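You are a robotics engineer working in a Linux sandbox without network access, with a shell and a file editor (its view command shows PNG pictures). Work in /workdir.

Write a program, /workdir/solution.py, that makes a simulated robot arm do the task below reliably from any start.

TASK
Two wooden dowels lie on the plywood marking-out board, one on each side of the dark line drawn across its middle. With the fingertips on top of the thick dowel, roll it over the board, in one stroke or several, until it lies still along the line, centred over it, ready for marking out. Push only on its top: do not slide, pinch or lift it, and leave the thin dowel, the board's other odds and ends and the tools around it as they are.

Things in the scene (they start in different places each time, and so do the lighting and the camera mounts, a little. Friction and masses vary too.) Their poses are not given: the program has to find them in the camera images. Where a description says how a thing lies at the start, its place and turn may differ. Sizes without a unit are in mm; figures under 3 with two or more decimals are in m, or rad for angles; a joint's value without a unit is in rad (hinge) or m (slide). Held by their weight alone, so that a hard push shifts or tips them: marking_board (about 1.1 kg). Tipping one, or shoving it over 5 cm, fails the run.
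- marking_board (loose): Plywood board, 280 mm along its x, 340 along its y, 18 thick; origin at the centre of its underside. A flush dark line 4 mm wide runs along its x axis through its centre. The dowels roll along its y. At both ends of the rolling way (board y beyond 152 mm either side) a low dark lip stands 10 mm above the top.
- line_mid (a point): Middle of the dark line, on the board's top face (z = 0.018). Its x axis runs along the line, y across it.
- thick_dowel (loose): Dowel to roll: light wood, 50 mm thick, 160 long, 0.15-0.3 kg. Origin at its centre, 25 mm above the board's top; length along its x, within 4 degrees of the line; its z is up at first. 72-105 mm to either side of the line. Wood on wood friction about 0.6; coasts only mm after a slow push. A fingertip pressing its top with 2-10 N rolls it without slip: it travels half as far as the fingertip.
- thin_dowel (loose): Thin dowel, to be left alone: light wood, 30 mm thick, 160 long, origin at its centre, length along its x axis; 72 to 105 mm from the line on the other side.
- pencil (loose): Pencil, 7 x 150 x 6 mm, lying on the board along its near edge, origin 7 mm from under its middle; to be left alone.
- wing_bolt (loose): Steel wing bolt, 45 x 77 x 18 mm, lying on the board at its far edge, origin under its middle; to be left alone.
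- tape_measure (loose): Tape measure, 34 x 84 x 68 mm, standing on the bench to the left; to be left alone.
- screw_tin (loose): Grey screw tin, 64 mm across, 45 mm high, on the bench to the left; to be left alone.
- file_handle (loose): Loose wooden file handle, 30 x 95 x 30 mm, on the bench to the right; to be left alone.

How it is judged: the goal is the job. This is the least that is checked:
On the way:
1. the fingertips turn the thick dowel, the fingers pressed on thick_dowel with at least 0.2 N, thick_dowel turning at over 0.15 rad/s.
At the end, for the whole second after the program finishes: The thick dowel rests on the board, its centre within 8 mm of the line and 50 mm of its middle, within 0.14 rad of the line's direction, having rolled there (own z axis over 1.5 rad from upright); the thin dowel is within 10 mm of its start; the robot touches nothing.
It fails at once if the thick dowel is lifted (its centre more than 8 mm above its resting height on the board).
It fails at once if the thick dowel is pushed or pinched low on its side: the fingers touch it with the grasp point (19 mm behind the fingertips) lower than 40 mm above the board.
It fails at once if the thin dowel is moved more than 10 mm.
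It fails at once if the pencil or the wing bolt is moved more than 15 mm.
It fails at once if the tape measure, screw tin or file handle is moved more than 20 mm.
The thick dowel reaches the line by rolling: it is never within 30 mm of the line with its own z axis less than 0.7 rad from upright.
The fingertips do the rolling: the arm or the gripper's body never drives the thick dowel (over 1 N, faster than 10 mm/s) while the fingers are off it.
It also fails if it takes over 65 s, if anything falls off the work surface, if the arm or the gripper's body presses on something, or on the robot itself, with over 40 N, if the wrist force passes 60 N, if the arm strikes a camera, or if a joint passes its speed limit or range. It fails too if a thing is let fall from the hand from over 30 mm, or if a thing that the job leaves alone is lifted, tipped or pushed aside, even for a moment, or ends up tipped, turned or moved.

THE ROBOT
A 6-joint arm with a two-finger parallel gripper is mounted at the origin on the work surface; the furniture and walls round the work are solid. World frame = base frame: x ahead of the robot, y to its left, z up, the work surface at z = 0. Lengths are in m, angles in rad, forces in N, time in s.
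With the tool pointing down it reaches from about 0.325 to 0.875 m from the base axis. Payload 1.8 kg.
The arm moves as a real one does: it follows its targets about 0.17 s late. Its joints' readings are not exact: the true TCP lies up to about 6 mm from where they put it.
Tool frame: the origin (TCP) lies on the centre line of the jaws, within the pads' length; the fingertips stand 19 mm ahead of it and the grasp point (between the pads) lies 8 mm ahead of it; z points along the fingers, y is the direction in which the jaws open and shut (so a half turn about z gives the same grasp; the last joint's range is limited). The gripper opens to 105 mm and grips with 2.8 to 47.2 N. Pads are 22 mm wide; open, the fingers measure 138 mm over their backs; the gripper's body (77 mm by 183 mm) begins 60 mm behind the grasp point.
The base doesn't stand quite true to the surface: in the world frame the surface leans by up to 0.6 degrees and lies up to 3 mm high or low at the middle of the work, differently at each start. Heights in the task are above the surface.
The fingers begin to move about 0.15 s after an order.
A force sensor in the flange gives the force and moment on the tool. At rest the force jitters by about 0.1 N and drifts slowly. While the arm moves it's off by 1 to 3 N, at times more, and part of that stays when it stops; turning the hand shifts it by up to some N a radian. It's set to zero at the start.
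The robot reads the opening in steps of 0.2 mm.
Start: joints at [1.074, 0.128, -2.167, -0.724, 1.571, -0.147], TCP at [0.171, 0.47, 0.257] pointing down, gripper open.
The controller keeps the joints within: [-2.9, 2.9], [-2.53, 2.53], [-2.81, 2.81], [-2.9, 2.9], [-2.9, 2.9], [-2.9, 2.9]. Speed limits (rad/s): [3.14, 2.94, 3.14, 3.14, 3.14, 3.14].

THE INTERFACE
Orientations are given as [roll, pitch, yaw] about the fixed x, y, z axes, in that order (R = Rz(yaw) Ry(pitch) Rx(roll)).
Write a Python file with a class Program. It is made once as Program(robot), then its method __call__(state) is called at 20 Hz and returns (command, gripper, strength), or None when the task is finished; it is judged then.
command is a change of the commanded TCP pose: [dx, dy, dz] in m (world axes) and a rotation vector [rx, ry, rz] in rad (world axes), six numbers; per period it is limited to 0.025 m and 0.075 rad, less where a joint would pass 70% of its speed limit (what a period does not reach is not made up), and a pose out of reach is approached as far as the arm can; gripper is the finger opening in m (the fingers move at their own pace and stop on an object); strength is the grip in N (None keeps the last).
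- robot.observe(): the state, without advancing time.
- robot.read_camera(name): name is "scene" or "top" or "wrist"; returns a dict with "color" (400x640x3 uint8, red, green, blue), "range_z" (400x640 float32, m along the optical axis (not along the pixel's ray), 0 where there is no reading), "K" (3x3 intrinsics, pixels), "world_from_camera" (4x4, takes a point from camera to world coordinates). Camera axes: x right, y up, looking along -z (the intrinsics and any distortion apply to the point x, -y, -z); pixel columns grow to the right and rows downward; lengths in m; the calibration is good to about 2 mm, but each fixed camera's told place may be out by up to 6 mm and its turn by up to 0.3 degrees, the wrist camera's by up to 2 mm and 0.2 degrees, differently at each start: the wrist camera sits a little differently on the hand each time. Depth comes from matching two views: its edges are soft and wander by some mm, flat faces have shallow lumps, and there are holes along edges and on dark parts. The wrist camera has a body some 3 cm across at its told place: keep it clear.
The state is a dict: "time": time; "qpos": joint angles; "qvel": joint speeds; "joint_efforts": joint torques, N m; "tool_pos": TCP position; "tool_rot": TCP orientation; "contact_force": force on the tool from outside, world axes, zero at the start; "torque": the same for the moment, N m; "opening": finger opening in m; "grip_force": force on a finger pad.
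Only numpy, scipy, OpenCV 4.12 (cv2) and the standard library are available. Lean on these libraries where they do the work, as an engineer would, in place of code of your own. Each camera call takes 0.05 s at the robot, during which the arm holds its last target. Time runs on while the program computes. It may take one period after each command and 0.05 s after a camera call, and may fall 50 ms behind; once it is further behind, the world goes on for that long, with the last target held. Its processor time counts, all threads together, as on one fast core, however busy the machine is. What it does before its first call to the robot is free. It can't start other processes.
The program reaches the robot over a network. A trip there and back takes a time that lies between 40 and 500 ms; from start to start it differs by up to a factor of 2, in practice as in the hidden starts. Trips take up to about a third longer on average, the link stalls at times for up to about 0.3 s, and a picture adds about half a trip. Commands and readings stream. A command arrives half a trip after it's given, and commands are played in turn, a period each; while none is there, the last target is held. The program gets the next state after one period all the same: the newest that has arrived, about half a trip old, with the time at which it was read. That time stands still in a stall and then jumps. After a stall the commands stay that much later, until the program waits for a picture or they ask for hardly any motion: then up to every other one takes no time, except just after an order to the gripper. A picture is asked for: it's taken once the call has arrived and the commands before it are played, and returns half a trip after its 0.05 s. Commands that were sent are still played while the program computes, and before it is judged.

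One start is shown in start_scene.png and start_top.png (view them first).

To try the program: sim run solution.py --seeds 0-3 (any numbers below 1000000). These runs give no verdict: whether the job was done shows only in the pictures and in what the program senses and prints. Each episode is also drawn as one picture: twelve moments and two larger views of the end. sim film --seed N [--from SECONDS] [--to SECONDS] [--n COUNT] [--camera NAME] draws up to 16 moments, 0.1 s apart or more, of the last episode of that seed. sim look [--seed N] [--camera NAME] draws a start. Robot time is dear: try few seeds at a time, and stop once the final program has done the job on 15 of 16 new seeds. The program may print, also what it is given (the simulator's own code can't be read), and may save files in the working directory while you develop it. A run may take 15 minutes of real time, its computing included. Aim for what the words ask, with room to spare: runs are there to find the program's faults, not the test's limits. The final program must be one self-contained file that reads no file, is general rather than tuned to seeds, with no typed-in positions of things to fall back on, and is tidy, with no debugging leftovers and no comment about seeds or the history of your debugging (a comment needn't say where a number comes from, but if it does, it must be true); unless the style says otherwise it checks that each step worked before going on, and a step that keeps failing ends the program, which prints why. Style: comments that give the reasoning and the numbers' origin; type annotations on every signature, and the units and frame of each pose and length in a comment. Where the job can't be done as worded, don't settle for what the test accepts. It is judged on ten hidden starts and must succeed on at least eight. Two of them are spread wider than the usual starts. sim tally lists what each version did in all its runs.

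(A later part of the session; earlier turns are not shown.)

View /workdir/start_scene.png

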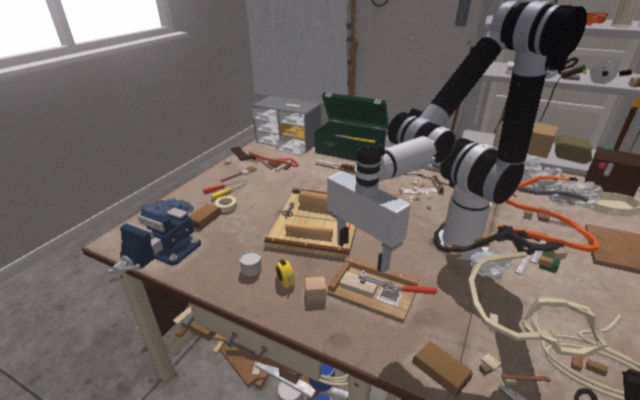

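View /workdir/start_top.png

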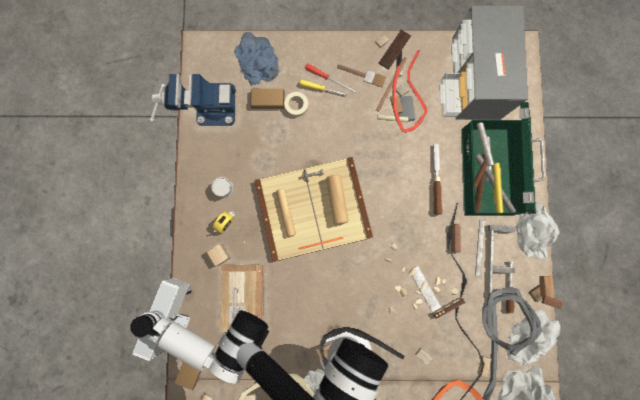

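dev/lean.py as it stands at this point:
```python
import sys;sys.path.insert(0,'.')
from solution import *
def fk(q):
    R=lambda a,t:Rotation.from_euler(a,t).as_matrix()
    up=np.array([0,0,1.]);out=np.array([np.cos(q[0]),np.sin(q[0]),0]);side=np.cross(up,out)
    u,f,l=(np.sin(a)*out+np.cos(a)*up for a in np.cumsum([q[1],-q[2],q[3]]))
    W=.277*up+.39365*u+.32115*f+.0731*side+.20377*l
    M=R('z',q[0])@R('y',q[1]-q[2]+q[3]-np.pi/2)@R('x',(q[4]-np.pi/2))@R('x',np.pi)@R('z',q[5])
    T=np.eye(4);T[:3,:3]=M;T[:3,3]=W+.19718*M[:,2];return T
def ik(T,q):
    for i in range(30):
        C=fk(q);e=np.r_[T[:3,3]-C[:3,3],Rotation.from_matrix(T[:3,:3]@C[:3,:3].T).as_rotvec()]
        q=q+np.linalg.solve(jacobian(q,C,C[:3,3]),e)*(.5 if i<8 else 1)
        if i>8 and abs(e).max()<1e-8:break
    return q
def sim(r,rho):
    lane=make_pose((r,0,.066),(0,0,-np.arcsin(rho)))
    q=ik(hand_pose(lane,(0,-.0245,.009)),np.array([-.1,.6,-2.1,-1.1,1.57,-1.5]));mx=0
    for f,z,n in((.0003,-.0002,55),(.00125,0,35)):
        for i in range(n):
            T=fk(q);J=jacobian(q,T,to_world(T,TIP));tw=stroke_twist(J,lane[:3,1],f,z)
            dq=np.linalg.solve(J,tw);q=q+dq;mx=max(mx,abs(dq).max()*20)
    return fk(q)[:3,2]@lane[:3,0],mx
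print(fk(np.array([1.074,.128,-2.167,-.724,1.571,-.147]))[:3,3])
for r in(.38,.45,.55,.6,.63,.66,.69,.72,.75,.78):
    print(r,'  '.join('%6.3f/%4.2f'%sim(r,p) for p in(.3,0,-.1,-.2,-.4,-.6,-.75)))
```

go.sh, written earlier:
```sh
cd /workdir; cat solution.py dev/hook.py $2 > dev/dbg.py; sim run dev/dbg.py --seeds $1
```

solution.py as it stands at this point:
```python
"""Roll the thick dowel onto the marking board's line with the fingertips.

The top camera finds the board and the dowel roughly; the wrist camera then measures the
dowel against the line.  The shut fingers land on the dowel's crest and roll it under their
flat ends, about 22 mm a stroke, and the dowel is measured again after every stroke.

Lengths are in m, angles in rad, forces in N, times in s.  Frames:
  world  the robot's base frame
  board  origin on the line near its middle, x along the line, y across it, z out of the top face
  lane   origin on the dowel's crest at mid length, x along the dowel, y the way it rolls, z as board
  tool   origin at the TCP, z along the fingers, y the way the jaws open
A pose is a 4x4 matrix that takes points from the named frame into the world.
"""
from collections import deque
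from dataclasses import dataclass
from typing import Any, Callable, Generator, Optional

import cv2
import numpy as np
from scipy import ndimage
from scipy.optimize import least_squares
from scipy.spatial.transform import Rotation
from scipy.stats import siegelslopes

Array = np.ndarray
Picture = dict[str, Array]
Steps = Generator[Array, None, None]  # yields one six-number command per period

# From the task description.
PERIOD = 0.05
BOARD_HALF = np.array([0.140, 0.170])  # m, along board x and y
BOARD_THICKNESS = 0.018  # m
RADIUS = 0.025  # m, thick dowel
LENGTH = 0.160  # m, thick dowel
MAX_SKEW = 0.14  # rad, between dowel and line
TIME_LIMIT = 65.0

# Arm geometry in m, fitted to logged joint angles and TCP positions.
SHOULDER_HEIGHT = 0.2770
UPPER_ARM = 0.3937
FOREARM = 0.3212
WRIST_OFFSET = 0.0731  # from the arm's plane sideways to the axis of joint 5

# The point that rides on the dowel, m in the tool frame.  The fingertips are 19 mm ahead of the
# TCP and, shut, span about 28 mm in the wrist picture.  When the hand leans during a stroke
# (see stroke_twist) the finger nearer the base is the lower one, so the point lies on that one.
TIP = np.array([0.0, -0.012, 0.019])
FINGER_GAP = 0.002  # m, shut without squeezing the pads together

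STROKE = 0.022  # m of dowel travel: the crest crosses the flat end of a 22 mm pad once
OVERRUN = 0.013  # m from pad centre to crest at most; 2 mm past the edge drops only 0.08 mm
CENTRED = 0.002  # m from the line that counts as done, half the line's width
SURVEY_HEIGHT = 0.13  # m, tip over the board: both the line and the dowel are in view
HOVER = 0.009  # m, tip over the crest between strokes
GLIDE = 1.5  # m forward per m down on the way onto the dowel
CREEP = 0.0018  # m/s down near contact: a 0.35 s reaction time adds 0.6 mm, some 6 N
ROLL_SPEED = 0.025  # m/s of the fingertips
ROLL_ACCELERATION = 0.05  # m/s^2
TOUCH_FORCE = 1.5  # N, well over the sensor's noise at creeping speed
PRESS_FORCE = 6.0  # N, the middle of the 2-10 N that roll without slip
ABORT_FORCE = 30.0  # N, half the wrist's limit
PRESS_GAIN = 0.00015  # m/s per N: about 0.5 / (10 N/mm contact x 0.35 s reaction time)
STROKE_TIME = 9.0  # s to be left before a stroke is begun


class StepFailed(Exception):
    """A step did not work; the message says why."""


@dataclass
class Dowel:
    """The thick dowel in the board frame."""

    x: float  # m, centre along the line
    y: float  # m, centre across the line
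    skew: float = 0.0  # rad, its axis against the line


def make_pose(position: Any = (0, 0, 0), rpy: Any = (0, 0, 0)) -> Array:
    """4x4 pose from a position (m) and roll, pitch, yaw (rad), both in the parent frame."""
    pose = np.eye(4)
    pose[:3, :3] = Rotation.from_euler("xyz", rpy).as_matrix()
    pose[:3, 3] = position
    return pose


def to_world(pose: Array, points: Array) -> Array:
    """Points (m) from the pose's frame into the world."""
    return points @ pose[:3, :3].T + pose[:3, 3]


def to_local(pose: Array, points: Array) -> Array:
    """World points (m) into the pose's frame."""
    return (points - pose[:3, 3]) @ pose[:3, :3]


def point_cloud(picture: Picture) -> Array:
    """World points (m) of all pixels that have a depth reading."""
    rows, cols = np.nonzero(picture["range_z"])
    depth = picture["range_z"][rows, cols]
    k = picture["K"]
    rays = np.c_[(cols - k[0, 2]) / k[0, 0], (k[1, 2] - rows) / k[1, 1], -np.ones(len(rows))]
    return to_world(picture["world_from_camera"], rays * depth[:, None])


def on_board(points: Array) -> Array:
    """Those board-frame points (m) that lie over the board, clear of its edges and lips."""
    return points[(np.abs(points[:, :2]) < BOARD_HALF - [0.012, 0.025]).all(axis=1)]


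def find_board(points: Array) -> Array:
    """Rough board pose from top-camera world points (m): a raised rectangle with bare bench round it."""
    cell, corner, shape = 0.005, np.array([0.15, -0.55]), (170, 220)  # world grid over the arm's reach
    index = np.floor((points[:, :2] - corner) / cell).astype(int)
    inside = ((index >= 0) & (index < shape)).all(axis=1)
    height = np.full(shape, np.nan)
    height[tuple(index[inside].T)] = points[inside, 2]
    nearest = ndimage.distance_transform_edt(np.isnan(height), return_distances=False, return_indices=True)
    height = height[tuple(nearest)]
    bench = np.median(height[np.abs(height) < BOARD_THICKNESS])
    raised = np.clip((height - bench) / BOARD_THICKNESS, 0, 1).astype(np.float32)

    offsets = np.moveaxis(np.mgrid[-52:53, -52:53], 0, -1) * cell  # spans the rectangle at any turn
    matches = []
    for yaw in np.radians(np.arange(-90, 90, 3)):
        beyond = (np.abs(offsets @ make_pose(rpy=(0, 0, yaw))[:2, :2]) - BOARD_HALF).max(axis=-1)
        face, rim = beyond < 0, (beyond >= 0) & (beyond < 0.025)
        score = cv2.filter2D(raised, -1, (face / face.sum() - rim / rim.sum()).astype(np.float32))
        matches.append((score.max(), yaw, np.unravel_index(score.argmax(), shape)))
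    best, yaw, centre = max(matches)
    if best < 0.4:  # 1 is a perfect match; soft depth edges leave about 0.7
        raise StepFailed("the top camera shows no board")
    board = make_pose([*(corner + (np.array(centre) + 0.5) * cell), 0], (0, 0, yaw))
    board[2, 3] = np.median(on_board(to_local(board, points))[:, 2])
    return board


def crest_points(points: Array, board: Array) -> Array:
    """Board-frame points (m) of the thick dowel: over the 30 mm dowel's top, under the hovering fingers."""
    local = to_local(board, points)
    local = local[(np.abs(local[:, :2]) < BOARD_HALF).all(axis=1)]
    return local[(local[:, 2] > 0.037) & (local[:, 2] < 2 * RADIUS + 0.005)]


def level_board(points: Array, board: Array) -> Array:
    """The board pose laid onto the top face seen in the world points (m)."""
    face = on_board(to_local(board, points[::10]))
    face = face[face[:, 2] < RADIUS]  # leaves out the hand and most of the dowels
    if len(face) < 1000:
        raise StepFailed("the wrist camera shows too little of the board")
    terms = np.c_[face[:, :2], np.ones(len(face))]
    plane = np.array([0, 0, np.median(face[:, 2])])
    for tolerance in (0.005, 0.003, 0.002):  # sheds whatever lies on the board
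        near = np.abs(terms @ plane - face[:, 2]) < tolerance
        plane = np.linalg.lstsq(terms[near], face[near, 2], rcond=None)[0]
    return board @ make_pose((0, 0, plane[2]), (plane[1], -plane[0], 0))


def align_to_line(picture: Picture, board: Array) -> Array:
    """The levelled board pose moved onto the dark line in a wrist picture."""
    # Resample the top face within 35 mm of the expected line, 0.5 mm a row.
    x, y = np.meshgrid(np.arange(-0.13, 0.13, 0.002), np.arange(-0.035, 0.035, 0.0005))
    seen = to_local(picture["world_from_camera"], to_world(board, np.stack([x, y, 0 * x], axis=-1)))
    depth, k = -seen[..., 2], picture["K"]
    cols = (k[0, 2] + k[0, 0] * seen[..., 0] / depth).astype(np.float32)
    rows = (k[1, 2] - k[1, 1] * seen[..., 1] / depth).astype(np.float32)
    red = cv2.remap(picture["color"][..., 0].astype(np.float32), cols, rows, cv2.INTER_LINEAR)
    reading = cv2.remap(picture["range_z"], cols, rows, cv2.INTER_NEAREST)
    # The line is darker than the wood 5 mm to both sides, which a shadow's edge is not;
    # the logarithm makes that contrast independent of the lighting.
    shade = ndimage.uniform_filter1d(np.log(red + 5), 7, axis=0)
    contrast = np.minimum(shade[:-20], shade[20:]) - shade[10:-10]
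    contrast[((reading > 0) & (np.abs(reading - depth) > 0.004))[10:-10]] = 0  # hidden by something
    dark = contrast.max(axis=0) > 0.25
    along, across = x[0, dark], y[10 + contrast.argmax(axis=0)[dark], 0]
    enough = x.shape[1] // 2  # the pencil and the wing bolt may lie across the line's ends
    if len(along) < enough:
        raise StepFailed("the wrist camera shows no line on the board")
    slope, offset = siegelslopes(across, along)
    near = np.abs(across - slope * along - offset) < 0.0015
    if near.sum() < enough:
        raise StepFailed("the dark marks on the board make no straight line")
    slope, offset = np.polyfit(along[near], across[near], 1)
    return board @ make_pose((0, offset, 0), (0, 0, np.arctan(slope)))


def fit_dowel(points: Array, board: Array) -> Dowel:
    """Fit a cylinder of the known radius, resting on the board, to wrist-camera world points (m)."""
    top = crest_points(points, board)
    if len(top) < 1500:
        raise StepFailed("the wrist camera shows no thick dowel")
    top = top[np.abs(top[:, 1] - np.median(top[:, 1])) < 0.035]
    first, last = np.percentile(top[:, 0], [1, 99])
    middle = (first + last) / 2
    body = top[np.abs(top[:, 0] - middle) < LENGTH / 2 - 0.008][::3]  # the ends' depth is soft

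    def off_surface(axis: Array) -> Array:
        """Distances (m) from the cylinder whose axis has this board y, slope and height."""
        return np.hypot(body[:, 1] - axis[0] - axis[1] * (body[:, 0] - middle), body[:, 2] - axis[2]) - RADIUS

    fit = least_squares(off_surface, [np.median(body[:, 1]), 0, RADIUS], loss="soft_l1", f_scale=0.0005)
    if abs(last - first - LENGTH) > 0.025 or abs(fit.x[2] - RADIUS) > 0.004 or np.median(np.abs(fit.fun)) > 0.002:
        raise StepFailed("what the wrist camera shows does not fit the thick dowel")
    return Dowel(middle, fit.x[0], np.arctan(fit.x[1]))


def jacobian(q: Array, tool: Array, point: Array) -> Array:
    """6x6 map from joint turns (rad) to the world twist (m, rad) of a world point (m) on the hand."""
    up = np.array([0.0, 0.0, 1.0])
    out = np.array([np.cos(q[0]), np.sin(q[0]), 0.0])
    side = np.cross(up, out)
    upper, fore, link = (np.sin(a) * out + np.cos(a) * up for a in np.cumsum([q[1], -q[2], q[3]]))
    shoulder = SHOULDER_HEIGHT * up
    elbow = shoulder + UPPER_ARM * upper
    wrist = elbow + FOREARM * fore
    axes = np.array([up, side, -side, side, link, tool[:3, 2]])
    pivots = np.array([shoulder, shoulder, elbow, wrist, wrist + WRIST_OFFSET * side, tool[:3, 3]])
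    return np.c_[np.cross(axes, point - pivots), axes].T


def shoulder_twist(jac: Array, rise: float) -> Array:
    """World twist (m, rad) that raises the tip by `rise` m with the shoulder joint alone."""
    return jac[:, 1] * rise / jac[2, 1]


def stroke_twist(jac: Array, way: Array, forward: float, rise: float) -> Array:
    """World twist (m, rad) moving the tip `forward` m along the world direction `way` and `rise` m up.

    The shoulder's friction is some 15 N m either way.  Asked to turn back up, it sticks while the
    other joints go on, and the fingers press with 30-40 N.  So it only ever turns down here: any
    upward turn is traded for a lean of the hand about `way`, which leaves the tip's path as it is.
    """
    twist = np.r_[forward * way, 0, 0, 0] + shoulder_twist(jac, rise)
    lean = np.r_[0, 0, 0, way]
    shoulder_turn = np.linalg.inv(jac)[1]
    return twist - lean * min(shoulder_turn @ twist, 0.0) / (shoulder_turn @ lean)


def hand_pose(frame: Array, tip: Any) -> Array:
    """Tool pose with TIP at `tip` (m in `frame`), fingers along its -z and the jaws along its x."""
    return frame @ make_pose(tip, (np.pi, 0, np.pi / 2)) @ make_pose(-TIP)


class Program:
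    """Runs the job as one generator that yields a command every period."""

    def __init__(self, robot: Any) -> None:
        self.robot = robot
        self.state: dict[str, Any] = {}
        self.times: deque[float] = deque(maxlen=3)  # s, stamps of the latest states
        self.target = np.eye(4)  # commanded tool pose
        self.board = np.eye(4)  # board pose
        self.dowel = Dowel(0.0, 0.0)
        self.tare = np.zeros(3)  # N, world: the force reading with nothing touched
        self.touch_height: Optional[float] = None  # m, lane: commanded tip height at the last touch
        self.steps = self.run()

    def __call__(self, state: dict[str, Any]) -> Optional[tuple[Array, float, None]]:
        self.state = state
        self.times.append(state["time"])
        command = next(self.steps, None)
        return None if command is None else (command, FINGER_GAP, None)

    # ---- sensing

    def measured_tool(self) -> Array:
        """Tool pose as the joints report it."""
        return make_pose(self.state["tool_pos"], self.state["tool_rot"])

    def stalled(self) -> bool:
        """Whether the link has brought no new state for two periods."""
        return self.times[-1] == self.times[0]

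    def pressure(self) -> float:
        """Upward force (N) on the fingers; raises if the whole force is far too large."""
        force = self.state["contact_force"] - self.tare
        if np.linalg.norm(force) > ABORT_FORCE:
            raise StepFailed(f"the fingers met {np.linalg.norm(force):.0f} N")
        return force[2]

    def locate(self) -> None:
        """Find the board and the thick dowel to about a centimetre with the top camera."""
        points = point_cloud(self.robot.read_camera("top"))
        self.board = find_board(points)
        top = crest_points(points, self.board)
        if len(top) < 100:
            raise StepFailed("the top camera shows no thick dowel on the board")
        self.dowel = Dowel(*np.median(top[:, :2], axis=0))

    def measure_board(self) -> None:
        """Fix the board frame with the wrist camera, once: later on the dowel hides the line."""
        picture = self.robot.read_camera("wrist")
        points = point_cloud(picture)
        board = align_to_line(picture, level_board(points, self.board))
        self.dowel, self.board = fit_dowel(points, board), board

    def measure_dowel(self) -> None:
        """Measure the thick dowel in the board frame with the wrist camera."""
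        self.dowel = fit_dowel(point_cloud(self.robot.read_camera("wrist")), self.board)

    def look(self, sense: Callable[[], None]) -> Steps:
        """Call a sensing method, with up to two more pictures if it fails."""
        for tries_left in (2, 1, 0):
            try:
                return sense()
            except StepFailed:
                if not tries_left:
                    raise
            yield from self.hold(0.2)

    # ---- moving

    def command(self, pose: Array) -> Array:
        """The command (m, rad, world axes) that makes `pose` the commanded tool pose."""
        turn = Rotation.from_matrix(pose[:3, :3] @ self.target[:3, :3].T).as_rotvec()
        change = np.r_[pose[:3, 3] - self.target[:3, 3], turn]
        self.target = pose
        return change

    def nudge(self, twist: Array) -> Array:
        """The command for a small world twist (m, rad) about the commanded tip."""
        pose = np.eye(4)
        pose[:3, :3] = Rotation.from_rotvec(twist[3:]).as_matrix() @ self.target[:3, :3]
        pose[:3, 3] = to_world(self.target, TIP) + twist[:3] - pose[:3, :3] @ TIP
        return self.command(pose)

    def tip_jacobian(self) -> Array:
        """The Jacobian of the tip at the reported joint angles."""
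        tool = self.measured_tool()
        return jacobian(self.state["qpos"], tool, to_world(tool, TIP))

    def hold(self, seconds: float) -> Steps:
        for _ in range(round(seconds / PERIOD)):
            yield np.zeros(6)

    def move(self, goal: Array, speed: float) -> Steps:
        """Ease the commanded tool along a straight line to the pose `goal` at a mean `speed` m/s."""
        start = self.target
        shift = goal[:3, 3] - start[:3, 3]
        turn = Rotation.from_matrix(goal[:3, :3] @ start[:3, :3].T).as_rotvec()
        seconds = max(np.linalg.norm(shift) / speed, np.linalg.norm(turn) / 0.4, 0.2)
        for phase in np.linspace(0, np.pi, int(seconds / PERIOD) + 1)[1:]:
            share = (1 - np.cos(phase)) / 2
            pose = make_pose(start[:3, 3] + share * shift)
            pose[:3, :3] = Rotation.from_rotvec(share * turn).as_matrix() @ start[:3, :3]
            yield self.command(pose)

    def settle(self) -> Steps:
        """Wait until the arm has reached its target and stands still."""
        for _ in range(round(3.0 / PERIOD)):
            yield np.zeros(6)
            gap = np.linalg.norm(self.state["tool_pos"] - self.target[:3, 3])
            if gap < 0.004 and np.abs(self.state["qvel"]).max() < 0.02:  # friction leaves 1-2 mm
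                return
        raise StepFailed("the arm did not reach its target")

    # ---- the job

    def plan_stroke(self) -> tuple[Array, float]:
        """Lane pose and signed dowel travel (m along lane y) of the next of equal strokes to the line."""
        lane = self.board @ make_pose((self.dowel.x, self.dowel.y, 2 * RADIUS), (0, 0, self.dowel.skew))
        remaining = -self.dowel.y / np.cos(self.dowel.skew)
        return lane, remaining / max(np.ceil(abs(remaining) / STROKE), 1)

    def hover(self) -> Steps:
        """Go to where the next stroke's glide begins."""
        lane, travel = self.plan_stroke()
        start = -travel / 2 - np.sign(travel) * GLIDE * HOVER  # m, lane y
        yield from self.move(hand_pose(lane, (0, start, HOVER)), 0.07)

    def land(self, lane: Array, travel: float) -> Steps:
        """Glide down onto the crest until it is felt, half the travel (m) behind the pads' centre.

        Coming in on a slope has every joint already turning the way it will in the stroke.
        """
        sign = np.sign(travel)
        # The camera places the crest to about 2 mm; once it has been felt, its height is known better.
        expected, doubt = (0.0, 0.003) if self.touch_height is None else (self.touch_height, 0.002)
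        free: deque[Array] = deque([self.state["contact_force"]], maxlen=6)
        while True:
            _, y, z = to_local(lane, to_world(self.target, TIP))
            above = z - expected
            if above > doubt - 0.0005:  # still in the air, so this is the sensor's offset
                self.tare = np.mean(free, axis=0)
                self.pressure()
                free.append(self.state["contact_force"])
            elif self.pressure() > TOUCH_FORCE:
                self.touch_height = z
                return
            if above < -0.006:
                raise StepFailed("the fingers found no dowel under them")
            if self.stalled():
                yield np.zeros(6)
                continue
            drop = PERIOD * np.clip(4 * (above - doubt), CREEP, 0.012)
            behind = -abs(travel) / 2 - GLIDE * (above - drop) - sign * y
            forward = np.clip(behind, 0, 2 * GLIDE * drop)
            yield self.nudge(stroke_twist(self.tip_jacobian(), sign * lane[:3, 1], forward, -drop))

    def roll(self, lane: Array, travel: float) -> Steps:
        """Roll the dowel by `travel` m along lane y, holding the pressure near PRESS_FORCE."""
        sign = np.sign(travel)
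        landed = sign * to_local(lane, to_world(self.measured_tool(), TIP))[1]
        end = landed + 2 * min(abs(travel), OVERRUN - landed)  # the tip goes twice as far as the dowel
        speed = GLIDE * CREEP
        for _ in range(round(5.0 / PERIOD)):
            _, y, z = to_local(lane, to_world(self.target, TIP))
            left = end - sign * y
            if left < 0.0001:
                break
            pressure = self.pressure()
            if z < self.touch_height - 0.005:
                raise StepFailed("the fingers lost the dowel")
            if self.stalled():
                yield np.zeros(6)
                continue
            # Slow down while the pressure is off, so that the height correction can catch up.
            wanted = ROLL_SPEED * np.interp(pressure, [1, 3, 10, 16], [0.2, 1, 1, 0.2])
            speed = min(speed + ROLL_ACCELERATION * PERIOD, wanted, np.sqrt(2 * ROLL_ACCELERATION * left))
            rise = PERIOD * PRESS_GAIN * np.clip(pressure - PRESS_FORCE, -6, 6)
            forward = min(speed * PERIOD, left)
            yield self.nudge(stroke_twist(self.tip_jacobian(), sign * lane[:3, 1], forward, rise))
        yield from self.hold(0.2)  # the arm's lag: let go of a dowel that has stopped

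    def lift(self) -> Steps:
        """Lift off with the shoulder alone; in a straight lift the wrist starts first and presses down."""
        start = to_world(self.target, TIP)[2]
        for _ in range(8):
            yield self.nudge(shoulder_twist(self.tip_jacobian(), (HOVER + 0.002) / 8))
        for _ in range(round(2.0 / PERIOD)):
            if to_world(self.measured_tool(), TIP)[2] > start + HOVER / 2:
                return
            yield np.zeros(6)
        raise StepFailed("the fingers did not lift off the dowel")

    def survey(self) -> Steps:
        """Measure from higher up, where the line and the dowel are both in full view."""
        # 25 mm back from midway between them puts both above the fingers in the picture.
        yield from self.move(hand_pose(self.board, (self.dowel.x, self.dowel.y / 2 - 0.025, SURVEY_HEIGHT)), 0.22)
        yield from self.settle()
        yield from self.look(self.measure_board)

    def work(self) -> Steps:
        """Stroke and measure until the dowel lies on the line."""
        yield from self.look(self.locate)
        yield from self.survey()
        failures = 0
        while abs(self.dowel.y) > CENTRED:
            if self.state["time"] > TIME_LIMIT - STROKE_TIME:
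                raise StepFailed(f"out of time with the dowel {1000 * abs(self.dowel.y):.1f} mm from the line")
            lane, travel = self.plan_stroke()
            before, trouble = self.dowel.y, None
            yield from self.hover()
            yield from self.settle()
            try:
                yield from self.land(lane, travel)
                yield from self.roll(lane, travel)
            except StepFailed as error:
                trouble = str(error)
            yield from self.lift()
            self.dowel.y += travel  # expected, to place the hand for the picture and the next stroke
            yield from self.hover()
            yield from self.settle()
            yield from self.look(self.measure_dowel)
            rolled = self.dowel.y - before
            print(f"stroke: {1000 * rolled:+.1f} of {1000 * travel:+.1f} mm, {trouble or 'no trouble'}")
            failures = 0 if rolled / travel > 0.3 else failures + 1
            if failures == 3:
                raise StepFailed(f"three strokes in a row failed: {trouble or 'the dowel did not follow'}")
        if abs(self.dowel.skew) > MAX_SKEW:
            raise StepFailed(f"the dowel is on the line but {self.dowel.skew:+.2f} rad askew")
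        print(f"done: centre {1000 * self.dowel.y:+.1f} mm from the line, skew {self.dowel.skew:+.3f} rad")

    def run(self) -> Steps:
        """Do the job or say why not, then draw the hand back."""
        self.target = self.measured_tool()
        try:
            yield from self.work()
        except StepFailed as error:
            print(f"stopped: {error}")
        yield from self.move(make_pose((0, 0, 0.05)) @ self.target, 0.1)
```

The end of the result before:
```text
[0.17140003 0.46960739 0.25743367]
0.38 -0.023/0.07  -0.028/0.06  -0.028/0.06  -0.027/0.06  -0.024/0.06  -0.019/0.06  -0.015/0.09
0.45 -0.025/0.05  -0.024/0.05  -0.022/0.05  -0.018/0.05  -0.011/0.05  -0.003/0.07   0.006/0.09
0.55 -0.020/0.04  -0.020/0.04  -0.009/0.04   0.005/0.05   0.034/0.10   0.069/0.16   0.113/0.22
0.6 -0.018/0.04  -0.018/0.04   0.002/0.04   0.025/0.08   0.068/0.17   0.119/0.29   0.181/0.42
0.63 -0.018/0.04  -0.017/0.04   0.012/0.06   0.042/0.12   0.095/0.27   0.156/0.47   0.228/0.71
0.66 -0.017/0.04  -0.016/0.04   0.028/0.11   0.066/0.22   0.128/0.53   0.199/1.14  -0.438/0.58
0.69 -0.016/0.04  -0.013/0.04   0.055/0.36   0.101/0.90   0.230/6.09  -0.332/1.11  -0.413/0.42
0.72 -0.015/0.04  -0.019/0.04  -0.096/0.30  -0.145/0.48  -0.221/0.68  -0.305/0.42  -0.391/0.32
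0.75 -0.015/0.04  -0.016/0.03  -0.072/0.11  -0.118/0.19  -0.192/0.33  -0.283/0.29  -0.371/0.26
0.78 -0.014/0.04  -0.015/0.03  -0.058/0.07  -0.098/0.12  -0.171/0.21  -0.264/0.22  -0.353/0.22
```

```bash
cd /workdir; python3 - <<'E'
s=open('solution.py').read()
def rep(a,b):
    global s
    assert s.count(a)==1,a
    s=s.replace(a,b)
rep('''    """Tool pose with TIP at `tip` (m in `frame`), fingers along its -z and the jaws along its x."""
    return frame @ make_pose(tip, (np.pi, 0, np.pi / 2)) @ make_pose(-TIP)
''','''    """Tool pose with TIP at `tip` (m in `frame`), fingers along its -z and the jaws along its x.

    At 0.70 m from the base an upright hand has elbow, wrist and tip in one line, and there leaning
    cannot stand in for the shoulder (see stroke_twist).  Pointing the fingers outward by 1.5 rad
    per m beyond 0.60 m keeps the three as far out of line as they are at 0.60 m.
    """
    reach = np.linalg.norm(to_world(frame, np.asarray(tip))[:2])
    lean = 1.5 * max(reach - 0.60, 0.0)
    return frame @ make_pose(tip, (0, -lean, 0)) @ make_pose(rpy=(np.pi, 0, np.pi / 2)) @ make_pose(-TIP)
''')
rep('''            rolled = self.dowel.y - before
''','''            if abs(self.dowel.y) <= CENTRED:  # it must also stay there
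                yield from self.hold(0.5)
                yield from self.look(self.measure_dowel)
            rolled = self.dowel.y - before
''')
open('solution.py','w').write(s)
E
python3 dev/lean.py
cat > dev/scan.py <<'E'
import subprocess,cv2,numpy as np,os,pickle
out=[]
for s in range(100,200):
    f=subprocess.run(['sim','look','--seed',str(s),'--camera','top'],capture_output=True,text=True).stdout.split()[-1]
    im=cv2.imread(f);c=im[90:310,200:440].astype(float)
    m=((c[...,1]-c[...,0])/(c[...,1]+1)>.24)&(c[...,1]>110)
    m=cv2.morphologyEx(cv2.morphologyEx(m.astype('u1'),cv2.MORPH_CLOSE,np.ones((5,5))),cv2.MORPH_OPEN,np.ones((9,9)))
    n,l,st,ce=cv2.connectedComponentsWithStats(m)
    if n>1:
        k=1+st[1:,4].argmax();out.append((s,ce[k],im[90:310,200:440]))
pickle.dump(out,open('dev/scan.pkl','wb'))
out.sort(key=lambda o:o[1][1]+.45*o[1][0])
ims=[cv2.putText(cv2.resize(o[2],None,fx=1.5,fy=1.5),str(o[0]),(5,320),0,1,(0,0,255),2) for o in out[:12]]
cv2.imwrite('dev/v.png',np.vstack([np.hstack(ims[i:i+4]) for i in (0,4,8)]))
E
time python3 dev/scan.py
```

View /workdir/dev/v.png

```text
[0.17140003 0.46960739 0.25743367]
0.38 -0.023/0.07  -0.028/0.06  -0.028/0.06  -0.027/0.06  -0.024/0.06  -0.019/0.06  -0.015/0.09
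0.45 -0.025/0.05  -0.024/0.05  -0.022/0.05  -0.018/0.05  -0.011/0.05  -0.003/0.07   0.006/0.09
0.55 -0.020/0.04  -0.020/0.04  -0.009/0.04   0.005/0.05   0.034/0.10   0.069/0.16   0.113/0.22
0.6 -0.018/0.04  -0.017/0.04   0.005/0.04   0.030/0.08   0.075/0.15   0.127/0.24   0.188/0.33
0.63  0.017/0.04   0.028/0.04   0.050/0.04   0.075/0.08   0.121/0.15   0.176/0.24   0.242/0.34
0.66  0.063/0.04   0.074/0.04   0.095/0.04   0.120/0.07   0.167/0.15   0.225/0.24   0.295/0.33
0.69  0.108/0.04   0.119/0.04   0.140/0.04   0.165/0.07   0.214/0.15   0.274/0.25   0.351/0.31
0.72  0.154/0.04   0.165/0.04   0.185/0.04   0.211/0.07   0.260/0.15   0.322/0.25   0.405/0.29
0.75  0.199/0.04   0.209/0.04   0.230/0.04   0.256/0.08   0.307/0.16   0.372/0.25   0.458/0.28
0.78  0.243/0.04   0.254/0.03   0.275/0.04   0.302/0.08   0.354/0.16   0.424/0.25   0.510/0.27

real	8m53.700s
user	0m9.139s
sys	0m1.803s
```

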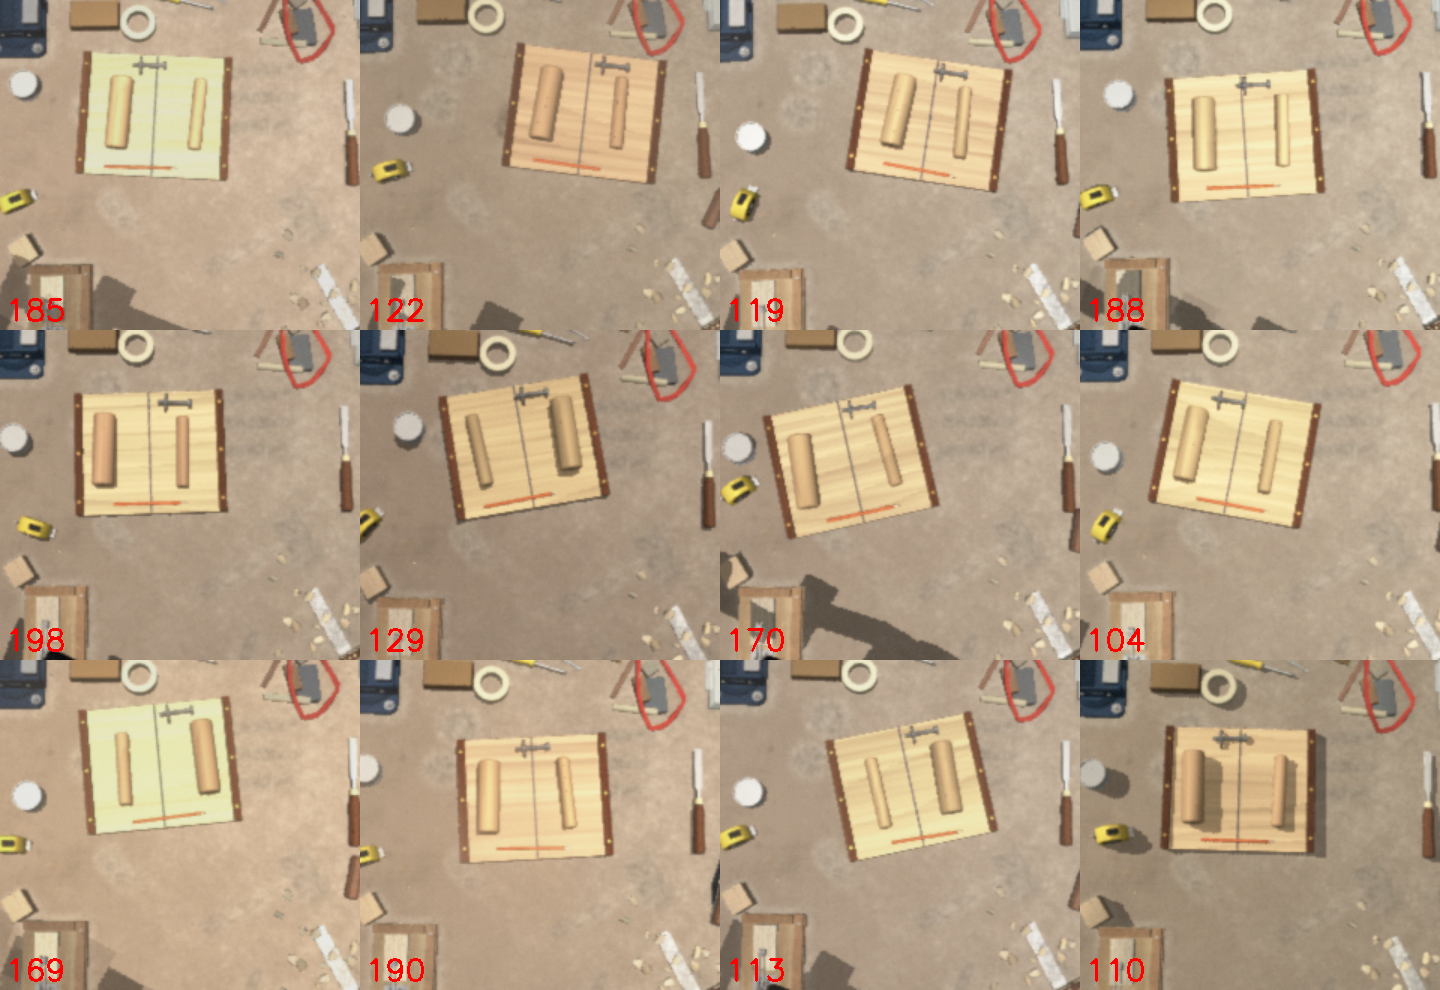

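```bash
cd /workdir; sh dev/go.sh 104
cat > dev/over.py <<'E'

_hp=hand_pose
def hand_pose(frame,tip):
    return _hp(frame@make_pose(tip,(0,-.12,0)),(0,0,0))
_roll=Program.roll
def _r(s,lane,travel):
    if not hasattr(s,'did') and abs(s.dowel.y)<.023:
        s.did=1;travel+=np.sign(travel)*.003
    yield from _roll(s,lane,travel)
Program.roll=_r
E
sh dev/go.sh 198 dev/over.py
```

```text
seed 104: ran (39.62 s, 0.26 s of it while the program computed)
  peaks (forces smoothed over 0.04 s; joint_speed as a share of its limit): {'wrist_N': 8.06, 'joint_speed': 0.26}
  printed:
      t 3.1 x 1.0 y 97.3 skew -0.013 board [0.586 0.137 0.014] yaw -10
      rho -0.53 r 0.65 touch -1.8 Fz p10 3.8 med 6.7 max 7.9 Fxy 2.8 lean 0.165 dur 2.0
      t 12.2 x 0.9 y 77.6 skew -0.011
    stroke: -19.8 of -19.5 mm, no trouble
      rho -0.51 r 0.64 touch -1.8 Fz p10 3.8 med 7.1 max 7.9 Fxy 3.1 lean 0.146 dur 2.0
      t 18.5 x 0.9 y 58.4 skew -0.012
    stroke: -19.1 of -19.4 mm, no trouble
      rho -0.49 r 0.63 touch -1.8 Fz p10 3.0 med 6.8 max 8.0 Fxy 3.0 lean 0.128 dur 2.1
      t 24.7 x 0.6 y 39.4 skew -0.012
    stroke: -19.0 of -19.5 mm, no trouble
      rho -0.46 r 0.62 touch -1.7 Fz p10 3.7 med 7.1 max 7.9 Fxy 3.5 lean 0.109 dur 2.0
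      t 30.9 x 0.4 y 20.0 skew -0.012
    stroke: -19.4 of -19.7 mm, no trouble
      rho -0.44 r 0.61 touch -1.7 Fz p10 4.1 med 6.4 max 7.5 Fxy 3.0 lean 0.091 dur 2.1
      t 37.1 x 0.1 y 0.4 skew -0.013
      t 37.7 x 0.2 y 0.4 skew -0.012
    stroke: -19.6 of -20.0 mm, no trouble
    done: centre +0.4 mm from the line, skew -0.012 rad
    log 32616
seed 104 drawn, picture: /workdir/pics/film_28_104.png
1 run
seed 198: ran (43.24 s, 0.39 s of it while the program computed)
  peaks (forces smoothed over 0.04 s; joint_speed as a share of its limit): {'wrist_N': 9.07, 'joint_speed': 0.29}
  printed:
      t 3.2 x -5.2 y 101.9 skew -0.046 board [0.598 0.136 0.017] yaw 2
      rho -0.38 r 0.63 touch -0.7 Fz p10 3.8 med 5.5 max 8.7 Fxy 3.5 lean 0.200 dur 2.1
      t 11.9 x -6.2 y 81.4 skew -0.042
    stroke: -20.5 of -20.4 mm, no trouble
      rho -0.35 r 0.63 touch -0.8 Fz p10 3.3 med 5.7 max 6.9 Fxy 2.9 lean 0.185 dur 2.1
      t 18.0 x -7.1 y 60.9 skew -0.041
    stroke: -20.5 of -20.4 mm, no trouble
      rho -0.32 r 0.62 touch -0.6 Fz p10 3.2 med 6.0 max 7.3 Fxy 3.2 lean 0.171 dur 2.1
      t 23.9 x -8.2 y 40.2 skew -0.043
    stroke: -20.6 of -20.3 mm, no trouble
      rho -0.29 r 0.61 touch -0.7 Fz p10 3.6 med 5.8 max 6.8 Fxy 2.5 lean 0.158 dur 2.1
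      t 30.0 x -9.0 y 20.0 skew -0.042
    stroke: -20.3 of -20.1 mm, no trouble
      rho -0.26 r 0.61 touch -0.7 Fz p10 3.1 med 5.8 max 7.8 Fxy 3.2 lean 0.148 dur 2.4
      t 36.1 x -10.2 y -3.6 skew -0.044
    stroke: -23.6 of -20.0 mm, no trouble
      rho 0.22 r 0.60 touch -0.5 Fz p10 2.9 med 4.8 max 6.0 Fxy 2.9 lean 0.104 dur 0.8
      t 40.7 x -9.8 y 0.8 skew -0.043
      t 41.3 x -10.0 y 0.9 skew -0.042
    stroke: +4.4 of +3.6 mm, no trouble
    done: centre +0.9 mm from the line, skew -0.042 rad
    log 31810
seed 198 drawn, picture: /workdir/pics/film_29_198.png
1 run
```

```bash
cd /workdir; python3 - <<'E'
s=open('solution.py').read()
def rep(a,b):
    global s
    assert s.count(a)==1,a
    s=s.replace(a,b)
a=s.index('    def move(self');b=s.index('    def settle(self')
s=s[:a]+'''    def move(self, goal: Array, speed: float) -> Steps:
        """Ease the commanded tool to the pose `goal` at a mean `speed` m/s.

        The path is an arc about the base, since a long chord could cut inside the arm's reach.
        """
        start = self.target
        first, last = ([np.hypot(x, y), np.arctan2(y, x), z] for x, y, z in (start[:3, 3], goal[:3, 3]))
        turn = Rotation.from_matrix(goal[:3, :3] @ start[:3, :3].T).as_rotvec()
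        seconds = max(np.linalg.norm(goal[:3, 3] - start[:3, 3]) / speed, np.linalg.norm(turn) / TURN_SPEED, 0.2)
        for phase in np.linspace(0, np.pi, int(seconds / PERIOD) + 1)[1:]:
            share = (1 - np.cos(phase)) / 2
            reach, bearing, height = first + share * np.subtract(last, first)  # m, rad, m in the world
            pose = make_pose((reach * np.cos(bearing), reach * np.sin(bearing), height))
            pose[:3, :3] = Rotation.from_rotvec(share * turn).as_matrix() @ start[:3, :3]
            yield self.command(pose)

'''+s[b:]
rep('''TOUCH_FORCE = 1.5''','''TRAVEL_SPEED = 0.22  # m/s on average; the peak stays under the 0.025 m a period that a command may ask
NEAR_SPEED = 0.07  # m/s on average close over the dowel
TURN_SPEED = 0.4  # rad/s on average
TOUCH_FORCE = 1.5''')
rep('SURVEY_HEIGHT)), 0.22)','SURVEY_HEIGHT)), TRAVEL_SPEED)')
rep('HOVER)), 0.07)','HOVER)), NEAR_SPEED)')
rep('@ self.target, 0.1)','@ self.target, NEAR_SPEED)')
rep('''        # 25 mm back from midway between them puts both above the fingers in the picture.
        yield from self.move(hand_pose(self.board, (self.dowel.x, self.dowel.y / 2 - 0.025, SURVEY_HEIGHT)), TRAVEL_SPEED)
''','''        # Board frame, m: 25 mm back from midway between them, so that the fingers hide little of either.
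        tip = (self.dowel.x, self.dowel.y / 2 - 0.025, SURVEY_HEIGHT)
        yield from self.move(hand_pose(self.board, tip), TRAVEL_SPEED)
''')
rep('are both in full view','are both in view')
rep("x.shape[1] // 2  # the pencil and the wing bolt may lie across the line's ends","x.shape[1] // 3  # fingers, pencil and wing bolt together can hide nearly half of it")
rep('0.6 mm, some 6 N','0.6 mm, some 5 N')
rep('''            if above > doubt - 0.0005:  # still in the air, so this is the sensor's offset
                self.tare = np.mean(free, axis=0)
                self.pressure()
                free.append(self.state["contact_force"])
            elif self.pressure() > TOUCH_FORCE:
''','''            in_the_air = above > doubt - 0.0005
            if in_the_air:  # whatever the sensor reads here is its offset
                free.append(self.state["contact_force"])
                self.tare = np.mean(free, axis=0)
            if self.pressure() > TOUCH_FORCE and not in_the_air:
''')
rep('''free: deque[Array] = deque([self.state["contact_force"]], maxlen=6)''','''free: deque[Array] = deque(maxlen=6)  # N, world: the last 0.3 s of readings in the air''')
rep('''        # The camera places the crest to about 2 mm; once it has been felt, its height is known better.
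''','''        # Lane z, m: the camera places the crest to about 2 mm; once felt, its height is known better.
''')
rep('''            drop = PERIOD * np.clip(4 * (above - doubt), CREEP, 0.012)
''','''            drop = PERIOD * np.clip(4 * (above - doubt), CREEP, 0.012)  # m, slowing to a creep
''')
rep('''            behind = -abs(travel) / 2 - GLIDE * (above - drop) - sign * y
''','''            behind = -abs(travel) / 2 - GLIDE * (above - drop) - sign * y  # m short of the glide slope
''')
rep('''        landed = sign * to_local(lane, to_world(self.measured_tool(), TIP))[1]
''','''        landed = sign * to_local(lane, to_world(self.measured_tool(), TIP))[1]  # m past the crest
''')
rep('''            if z < self.touch_height - 0.005:
''','''            if z < self.touch_height - 0.005:  # pressing takes only 1-2 mm
''')
rep('''        start = to_world(self.target, TIP)[2]
''','''        start = to_world(self.target, TIP)[2]  # m, world height
''')
rep('''    def hold(self, seconds: float) -> Steps:
''','''    def hold(self, seconds: float) -> Steps:
        """Keep the commanded pose."""
''')
a=s.index('    def work(self');b=s.index('    def run(self')
s=s[:a]+'''    def stroke(self) -> Steps:
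        """Make one stroke and measure the dowel after it; raises, with the fingers clear, if it barely moved."""
        lane, travel = self.plan_stroke()
        before = self.dowel.y  # m, board y
        trouble = "the dowel did not follow the fingers"
        yield from self.hover()
        yield from self.settle()
        try:
            yield from self.land(lane, travel)
            yield from self.roll(lane, travel)
        except StepFailed as error:
            trouble = str(error)
            print(f"stroke broken off: {trouble}")
        yield from self.lift()
        self.dowel.y += travel  # expected, to place the hand for the picture and the next stroke
        yield from self.hover()
        yield from self.settle()
        yield from self.look(self.measure_dowel)
        if abs(self.dowel.y) <= CENTRED:  # it must also stay there
            yield from self.hold(0.5)
            yield from self.look(self.measure_dowel)
        self.poor_strokes = 0 if (self.dowel.y - before) / travel > 0.3 else self.poor_strokes + 1
        if self.poor_strokes == 3:
            raise StepFailed(f"three strokes in a row failed: {trouble}")

    def work(self) -> Steps:
        """Find the dowel and stroke it until it lies on the line."""
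        yield from self.look(self.locate)
        yield from self.survey()
        while abs(self.dowel.y) > CENTRED:
            if self.state["time"] > TIME_LIMIT - STROKE_TIME:
                raise StepFailed(f"out of time with the dowel {1000 * abs(self.dowel.y):.1f} mm from the line")
            yield from self.stroke()
        # Rolling keeps the dowel's heading; squaring it up would take sliding, which the job forbids.
        if abs(self.dowel.skew) > MAX_SKEW:
            raise StepFailed(f"the dowel is on the line but {self.dowel.skew:+.2f} rad askew")
        print(f"done: centre {1000 * self.dowel.y:+.1f} mm from the line, skew {self.dowel.skew:+.3f} rad")

'''+s[b:]
rep('''measure the dowel after it; raises, with the fingers clear, if it barely moved."""''','''measure the dowel after it; give up after three that barely move it."""''')
rep('''        self.steps = self.run()
''','''        self.poor_strokes = 0  # in a row
        self.steps = self.run()
''')
rep('STROKE_TIME = 9.0  # s to be left before a stroke is begun','STROKE_TIME = 9.0  # s to be left before a stroke is begun: it takes about 7, then the hand draws back')
rep('flat ends, about 22 mm a stroke','flat ends, up to 22 mm a stroke')
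open('solution.py','w').write(s)
E
awk 'length>120' solution.py; sed -n 225,460p solution.py; sim run solution.py --seeds 500-503
```

```text
    """World twist (m, rad) that raises the tip by `rise` m with the shoulder joint alone."""
    return jac[:, 1] * rise / jac[2, 1]


def stroke_twist(jac: Array, way: Array, forward: float, rise: float) -> Array:
    """World twist (m, rad) moving the tip `forward` m along the world direction `way` and `rise` m up.

    The shoulder's friction is some 15 N m either way.  Asked to turn back up, it sticks while the
    other joints go on, and the fingers press with 30-40 N.  So it only ever turns down here: any
    upward turn is traded for a lean of the hand about `way`, which leaves the tip's path as it is.
    """
    twist = np.r_[forward * way, 0, 0, 0] + shoulder_twist(jac, rise)
    lean = np.r_[0, 0, 0, way]
    shoulder_turn = np.linalg.inv(jac)[1]
    return twist - lean * min(shoulder_turn @ twist, 0.0) / (shoulder_turn @ lean)


def hand_pose(frame: Array, tip: Any) -> Array:
    """Tool pose with TIP at `tip` (m in `frame`), fingers along its -z and the jaws along its x.

    At 0.70 m from the base an upright hand has elbow, wrist and tip in one line, and there leaning
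    cannot stand in for the shoulder (see stroke_twist).  Pointing the fingers outward by 1.5 rad
    per m beyond 0.60 m keeps the three as far out of line as they are at 0.60 m.
    """
    reach = np.linalg.norm(to_world(frame, np.asarray(tip))[:2])
    lean = 1.5 * max(reach - 0.60, 0.0)
    return frame @ make_pose(tip, (0, -lean, 0)) @ make_pose(rpy=(np.pi, 0, np.pi / 2)) @ make_pose(-TIP)


class Program:
    """Runs the job as one generator that yields a command every period."""

    def __init__(self, robot: Any) -> None:
        self.robot = robot
        self.state: dict[str, Any] = {}
        self.times: deque[float] = deque(maxlen=3)  # s, stamps of the latest states
        self.target = np.eye(4)  # commanded tool pose
        self.board = np.eye(4)  # board pose
        self.dowel = Dowel(0.0, 0.0)
        self.tare = np.zeros(3)  # N, world: the force reading with nothing touched
        self.touch_height: Optional[float] = None  # m, lane: commanded tip height at the last touch
        self.poor_strokes = 0  # in a row
        self.steps = self.run()

    def __call__(self, state: dict[str, Any]) -> Optional[tuple[Array, float, None]]:
        self.state = state
        self.times.append(state["time"])
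        command = next(self.steps, None)
        return None if command is None else (command, FINGER_GAP, None)

    # ---- sensing

    def measured_tool(self) -> Array:
        """Tool pose as the joints report it."""
        return make_pose(self.state["tool_pos"], self.state["tool_rot"])

    def stalled(self) -> bool:
        """Whether the link has brought no new state for two periods."""
        return self.times[-1] == self.times[0]

    def pressure(self) -> float:
        """Upward force (N) on the fingers; raises if the whole force is far too large."""
        force = self.state["contact_force"] - self.tare
        if np.linalg.norm(force) > ABORT_FORCE:
            raise StepFailed(f"the fingers met {np.linalg.norm(force):.0f} N")
        return force[2]

    def locate(self) -> None:
        """Find the board and the thick dowel to about a centimetre with the top camera."""
        points = point_cloud(self.robot.read_camera("top"))
        self.board = find_board(points)
        top = crest_points(points, self.board)
        if len(top) < 100:
            raise StepFailed("the top camera shows no thick dowel on the board")
        self.dowel = Dowel(*np.median(top[:, :2], axis=0))

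    def measure_board(self) -> None:
        """Fix the board frame with the wrist camera, once: later on the dowel hides the line."""
        picture = self.robot.read_camera("wrist")
        points = point_cloud(picture)
        board = align_to_line(picture, level_board(points, self.board))
        self.dowel, self.board = fit_dowel(points, board), board

    def measure_dowel(self) -> None:
        """Measure the thick dowel in the board frame with the wrist camera."""
        self.dowel = fit_dowel(point_cloud(self.robot.read_camera("wrist")), self.board)

    def look(self, sense: Callable[[], None]) -> Steps:
        """Call a sensing method, with up to two more pictures if it fails."""
        for tries_left in (2, 1, 0):
            try:
                return sense()
            except StepFailed:
                if not tries_left:
                    raise
            yield from self.hold(0.2)

    # ---- moving

    def command(self, pose: Array) -> Array:
        """The command (m, rad, world axes) that makes `pose` the commanded tool pose."""
        turn = Rotation.from_matrix(pose[:3, :3] @ self.target[:3, :3].T).as_rotvec()
        change = np.r_[pose[:3, 3] - self.target[:3, 3], turn]
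        self.target = pose
        return change

    def nudge(self, twist: Array) -> Array:
        """The command for a small world twist (m, rad) about the commanded tip."""
        pose = np.eye(4)
        pose[:3, :3] = Rotation.from_rotvec(twist[3:]).as_matrix() @ self.target[:3, :3]
        pose[:3, 3] = to_world(self.target, TIP) + twist[:3] - pose[:3, :3] @ TIP
        return self.command(pose)

    def tip_jacobian(self) -> Array:
        """The Jacobian of the tip at the reported joint angles."""
        tool = self.measured_tool()
        return jacobian(self.state["qpos"], tool, to_world(tool, TIP))

    def hold(self, seconds: float) -> Steps:
        """Keep the commanded pose."""
        for _ in range(round(seconds / PERIOD)):
            yield np.zeros(6)

    def move(self, goal: Array, speed: float) -> Steps:
        """Ease the commanded tool to the pose `goal` at a mean `speed` m/s.

        The path is an arc about the base, since a long chord could cut inside the arm's reach.
        """
        start = self.target
        first, last = ([np.hypot(x, y), np.arctan2(y, x), z] for x, y, z in (start[:3, 3], goal[:3, 3]))
        turn = Rotation.from_matrix(goal[:3, :3] @ start[:3, :3].T).as_rotvec()
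        seconds = max(np.linalg.norm(goal[:3, 3] - start[:3, 3]) / speed, np.linalg.norm(turn) / TURN_SPEED, 0.2)
        for phase in np.linspace(0, np.pi, int(seconds / PERIOD) + 1)[1:]:
            share = (1 - np.cos(phase)) / 2
            reach, bearing, height = first + share * np.subtract(last, first)  # m, rad, m in the world
            pose = make_pose((reach * np.cos(bearing), reach * np.sin(bearing), height))
            pose[:3, :3] = Rotation.from_rotvec(share * turn).as_matrix() @ start[:3, :3]
            yield self.command(pose)

    def settle(self) -> Steps:
        """Wait until the arm has reached its target and stands still."""
        for _ in range(round(3.0 / PERIOD)):
            yield np.zeros(6)
            gap = np.linalg.norm(self.state["tool_pos"] - self.target[:3, 3])
            if gap < 0.004 and np.abs(self.state["qvel"]).max() < 0.02:  # friction leaves 1-2 mm
                return
        raise StepFailed("the arm did not reach its target")

    # ---- the job

    def plan_stroke(self) -> tuple[Array, float]:
        """Lane pose and signed dowel travel (m along lane y) of the next of equal strokes to the line."""
        lane = self.board @ make_pose((self.dowel.x, self.dowel.y, 2 * RADIUS), (0, 0, self.dowel.skew))
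        remaining = -self.dowel.y / np.cos(self.dowel.skew)
        return lane, remaining / max(np.ceil(abs(remaining) / STROKE), 1)

    def hover(self) -> Steps:
        """Go to where the next stroke's glide begins."""
        lane, travel = self.plan_stroke()
        start = -travel / 2 - np.sign(travel) * GLIDE * HOVER  # m, lane y
        yield from self.move(hand_pose(lane, (0, start, HOVER)), NEAR_SPEED)

    def land(self, lane: Array, travel: float) -> Steps:
        """Glide down onto the crest until it is felt, half the travel (m) behind the pads' centre.

        Coming in on a slope has every joint already turning the way it will in the stroke.
        """
        sign = np.sign(travel)
        # Lane z, m: the camera places the crest to about 2 mm; once felt, its height is known better.
        expected, doubt = (0.0, 0.003) if self.touch_height is None else (self.touch_height, 0.002)
        free: deque[Array] = deque(maxlen=6)  # N, world: the last 0.3 s of readings in the air
        while True:
            _, y, z = to_local(lane, to_world(self.target, TIP))
            above = z - expected
            in_the_air = above > doubt - 0.0005
            if in_the_air:  # whatever the sensor reads here is its offset
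                free.append(self.state["contact_force"])
                self.tare = np.mean(free, axis=0)
            if self.pressure() > TOUCH_FORCE and not in_the_air:
                self.touch_height = z
                return
            if above < -0.006:
                raise StepFailed("the fingers found no dowel under them")
            if self.stalled():
                yield np.zeros(6)
                continue
            drop = PERIOD * np.clip(4 * (above - doubt), CREEP, 0.012)  # m, slowing to a creep
            behind = -abs(travel) / 2 - GLIDE * (above - drop) - sign * y  # m short of the glide slope
            forward = np.clip(behind, 0, 2 * GLIDE * drop)
            yield self.nudge(stroke_twist(self.tip_jacobian(), sign * lane[:3, 1], forward, -drop))

    def roll(self, lane: Array, travel: float) -> Steps:
        """Roll the dowel by `travel` m along lane y, holding the pressure near PRESS_FORCE."""
        sign = np.sign(travel)
        landed = sign * to_local(lane, to_world(self.measured_tool(), TIP))[1]  # m past the crest
        end = landed + 2 * min(abs(travel), OVERRUN - landed)  # the tip goes twice as far as the dowel
        speed = GLIDE * CREEP
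        for _ in range(round(5.0 / PERIOD)):
            _, y, z = to_local(lane, to_world(self.target, TIP))
            left = end - sign * y
            if left < 0.0001:
                break
            pressure = self.pressure()
            if z < self.touch_height - 0.005:  # pressing takes only 1-2 mm
                raise StepFailed("the fingers lost the dowel")
            if self.stalled():
                yield np.zeros(6)
                continue
            # Slow down while the pressure is off, so that the height correction can catch up.
            wanted = ROLL_SPEED * np.interp(pressure, [1, 3, 10, 16], [0.2, 1, 1, 0.2])
            speed = min(speed + ROLL_ACCELERATION * PERIOD, wanted, np.sqrt(2 * ROLL_ACCELERATION * left))
            rise = PERIOD * PRESS_GAIN * np.clip(pressure - PRESS_FORCE, -6, 6)
            forward = min(speed * PERIOD, left)
            yield self.nudge(stroke_twist(self.tip_jacobian(), sign * lane[:3, 1], forward, rise))
        yield from self.hold(0.2)  # the arm's lag: let go of a dowel that has stopped

    def lift(self) -> Steps:
        """Lift off with the shoulder alone; in a straight lift the wrist starts first and presses down."""
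        start = to_world(self.target, TIP)[2]  # m, world height
        for _ in range(8):
            yield self.nudge(shoulder_twist(self.tip_jacobian(), (HOVER + 0.002) / 8))
        for _ in range(round(2.0 / PERIOD)):
            if to_world(self.measured_tool(), TIP)[2] > start + HOVER / 2:
                return
            yield np.zeros(6)
        raise StepFailed("the fingers did not lift off the dowel")

    def survey(self) -> Steps:
        """Measure from higher up, where the line and the dowel are both in view."""
        # Board frame, m: 25 mm back from midway between them, so that the fingers hide little of either.
        tip = (self.dowel.x, self.dowel.y / 2 - 0.025, SURVEY_HEIGHT)
        yield from self.move(hand_pose(self.board, tip), TRAVEL_SPEED)
        yield from self.settle()
        yield from self.look(self.measure_board)

    def stroke(self) -> Steps:
seed 500: ran (39.75 s, 0.34 s of it while the program computed)
  peaks (forces smoothed over 0.04 s; joint_speed as a share of its limit): {'wrist_N': 11.45, 'joint_speed': 0.26}
  printed:
    done: centre -0.0 mm from the line, skew +0.038 rad
seed 501: ran (34.48 s, 0.65 s of it while the program computed)
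  peaks (forces smoothed over 0.04 s; joint_speed as a share of its limit): {'wrist_N': 9.61, 'joint_speed': 0.31}
  printed:
    done: centre +0.6 mm from the line, skew +0.048 rad
seed 502: ran (37.57 s, 0.38 s of it while the program computed)
  peaks (forces smoothed over 0.04 s; joint_speed as a share of its limit): {'wrist_N': 11.65, 'joint_speed': 0.27}
  printed:
    done: centre +0.2 mm from the line, skew +0.062 rad
seed 503: ran (33.06 s, 0.33 s of it while the program computed)
  peaks (forces smoothed over 0.04 s; joint_speed as a share of its limit): {'wrist_N': 8.15, 'joint_speed': 0.31}
  printed:
    done: centre -0.3 mm from the line, skew -0.018 rad
seed 500 drawn, picture: /workdir/pics/film_33_500.png
seed 501 drawn, picture: /workdir/pics/film_33_501.png
seed 502 drawn, picture: /workdir/pics/film_33_502.png
seed 503 drawn, picture: /workdir/pics/film_33_503.png
4 run
```

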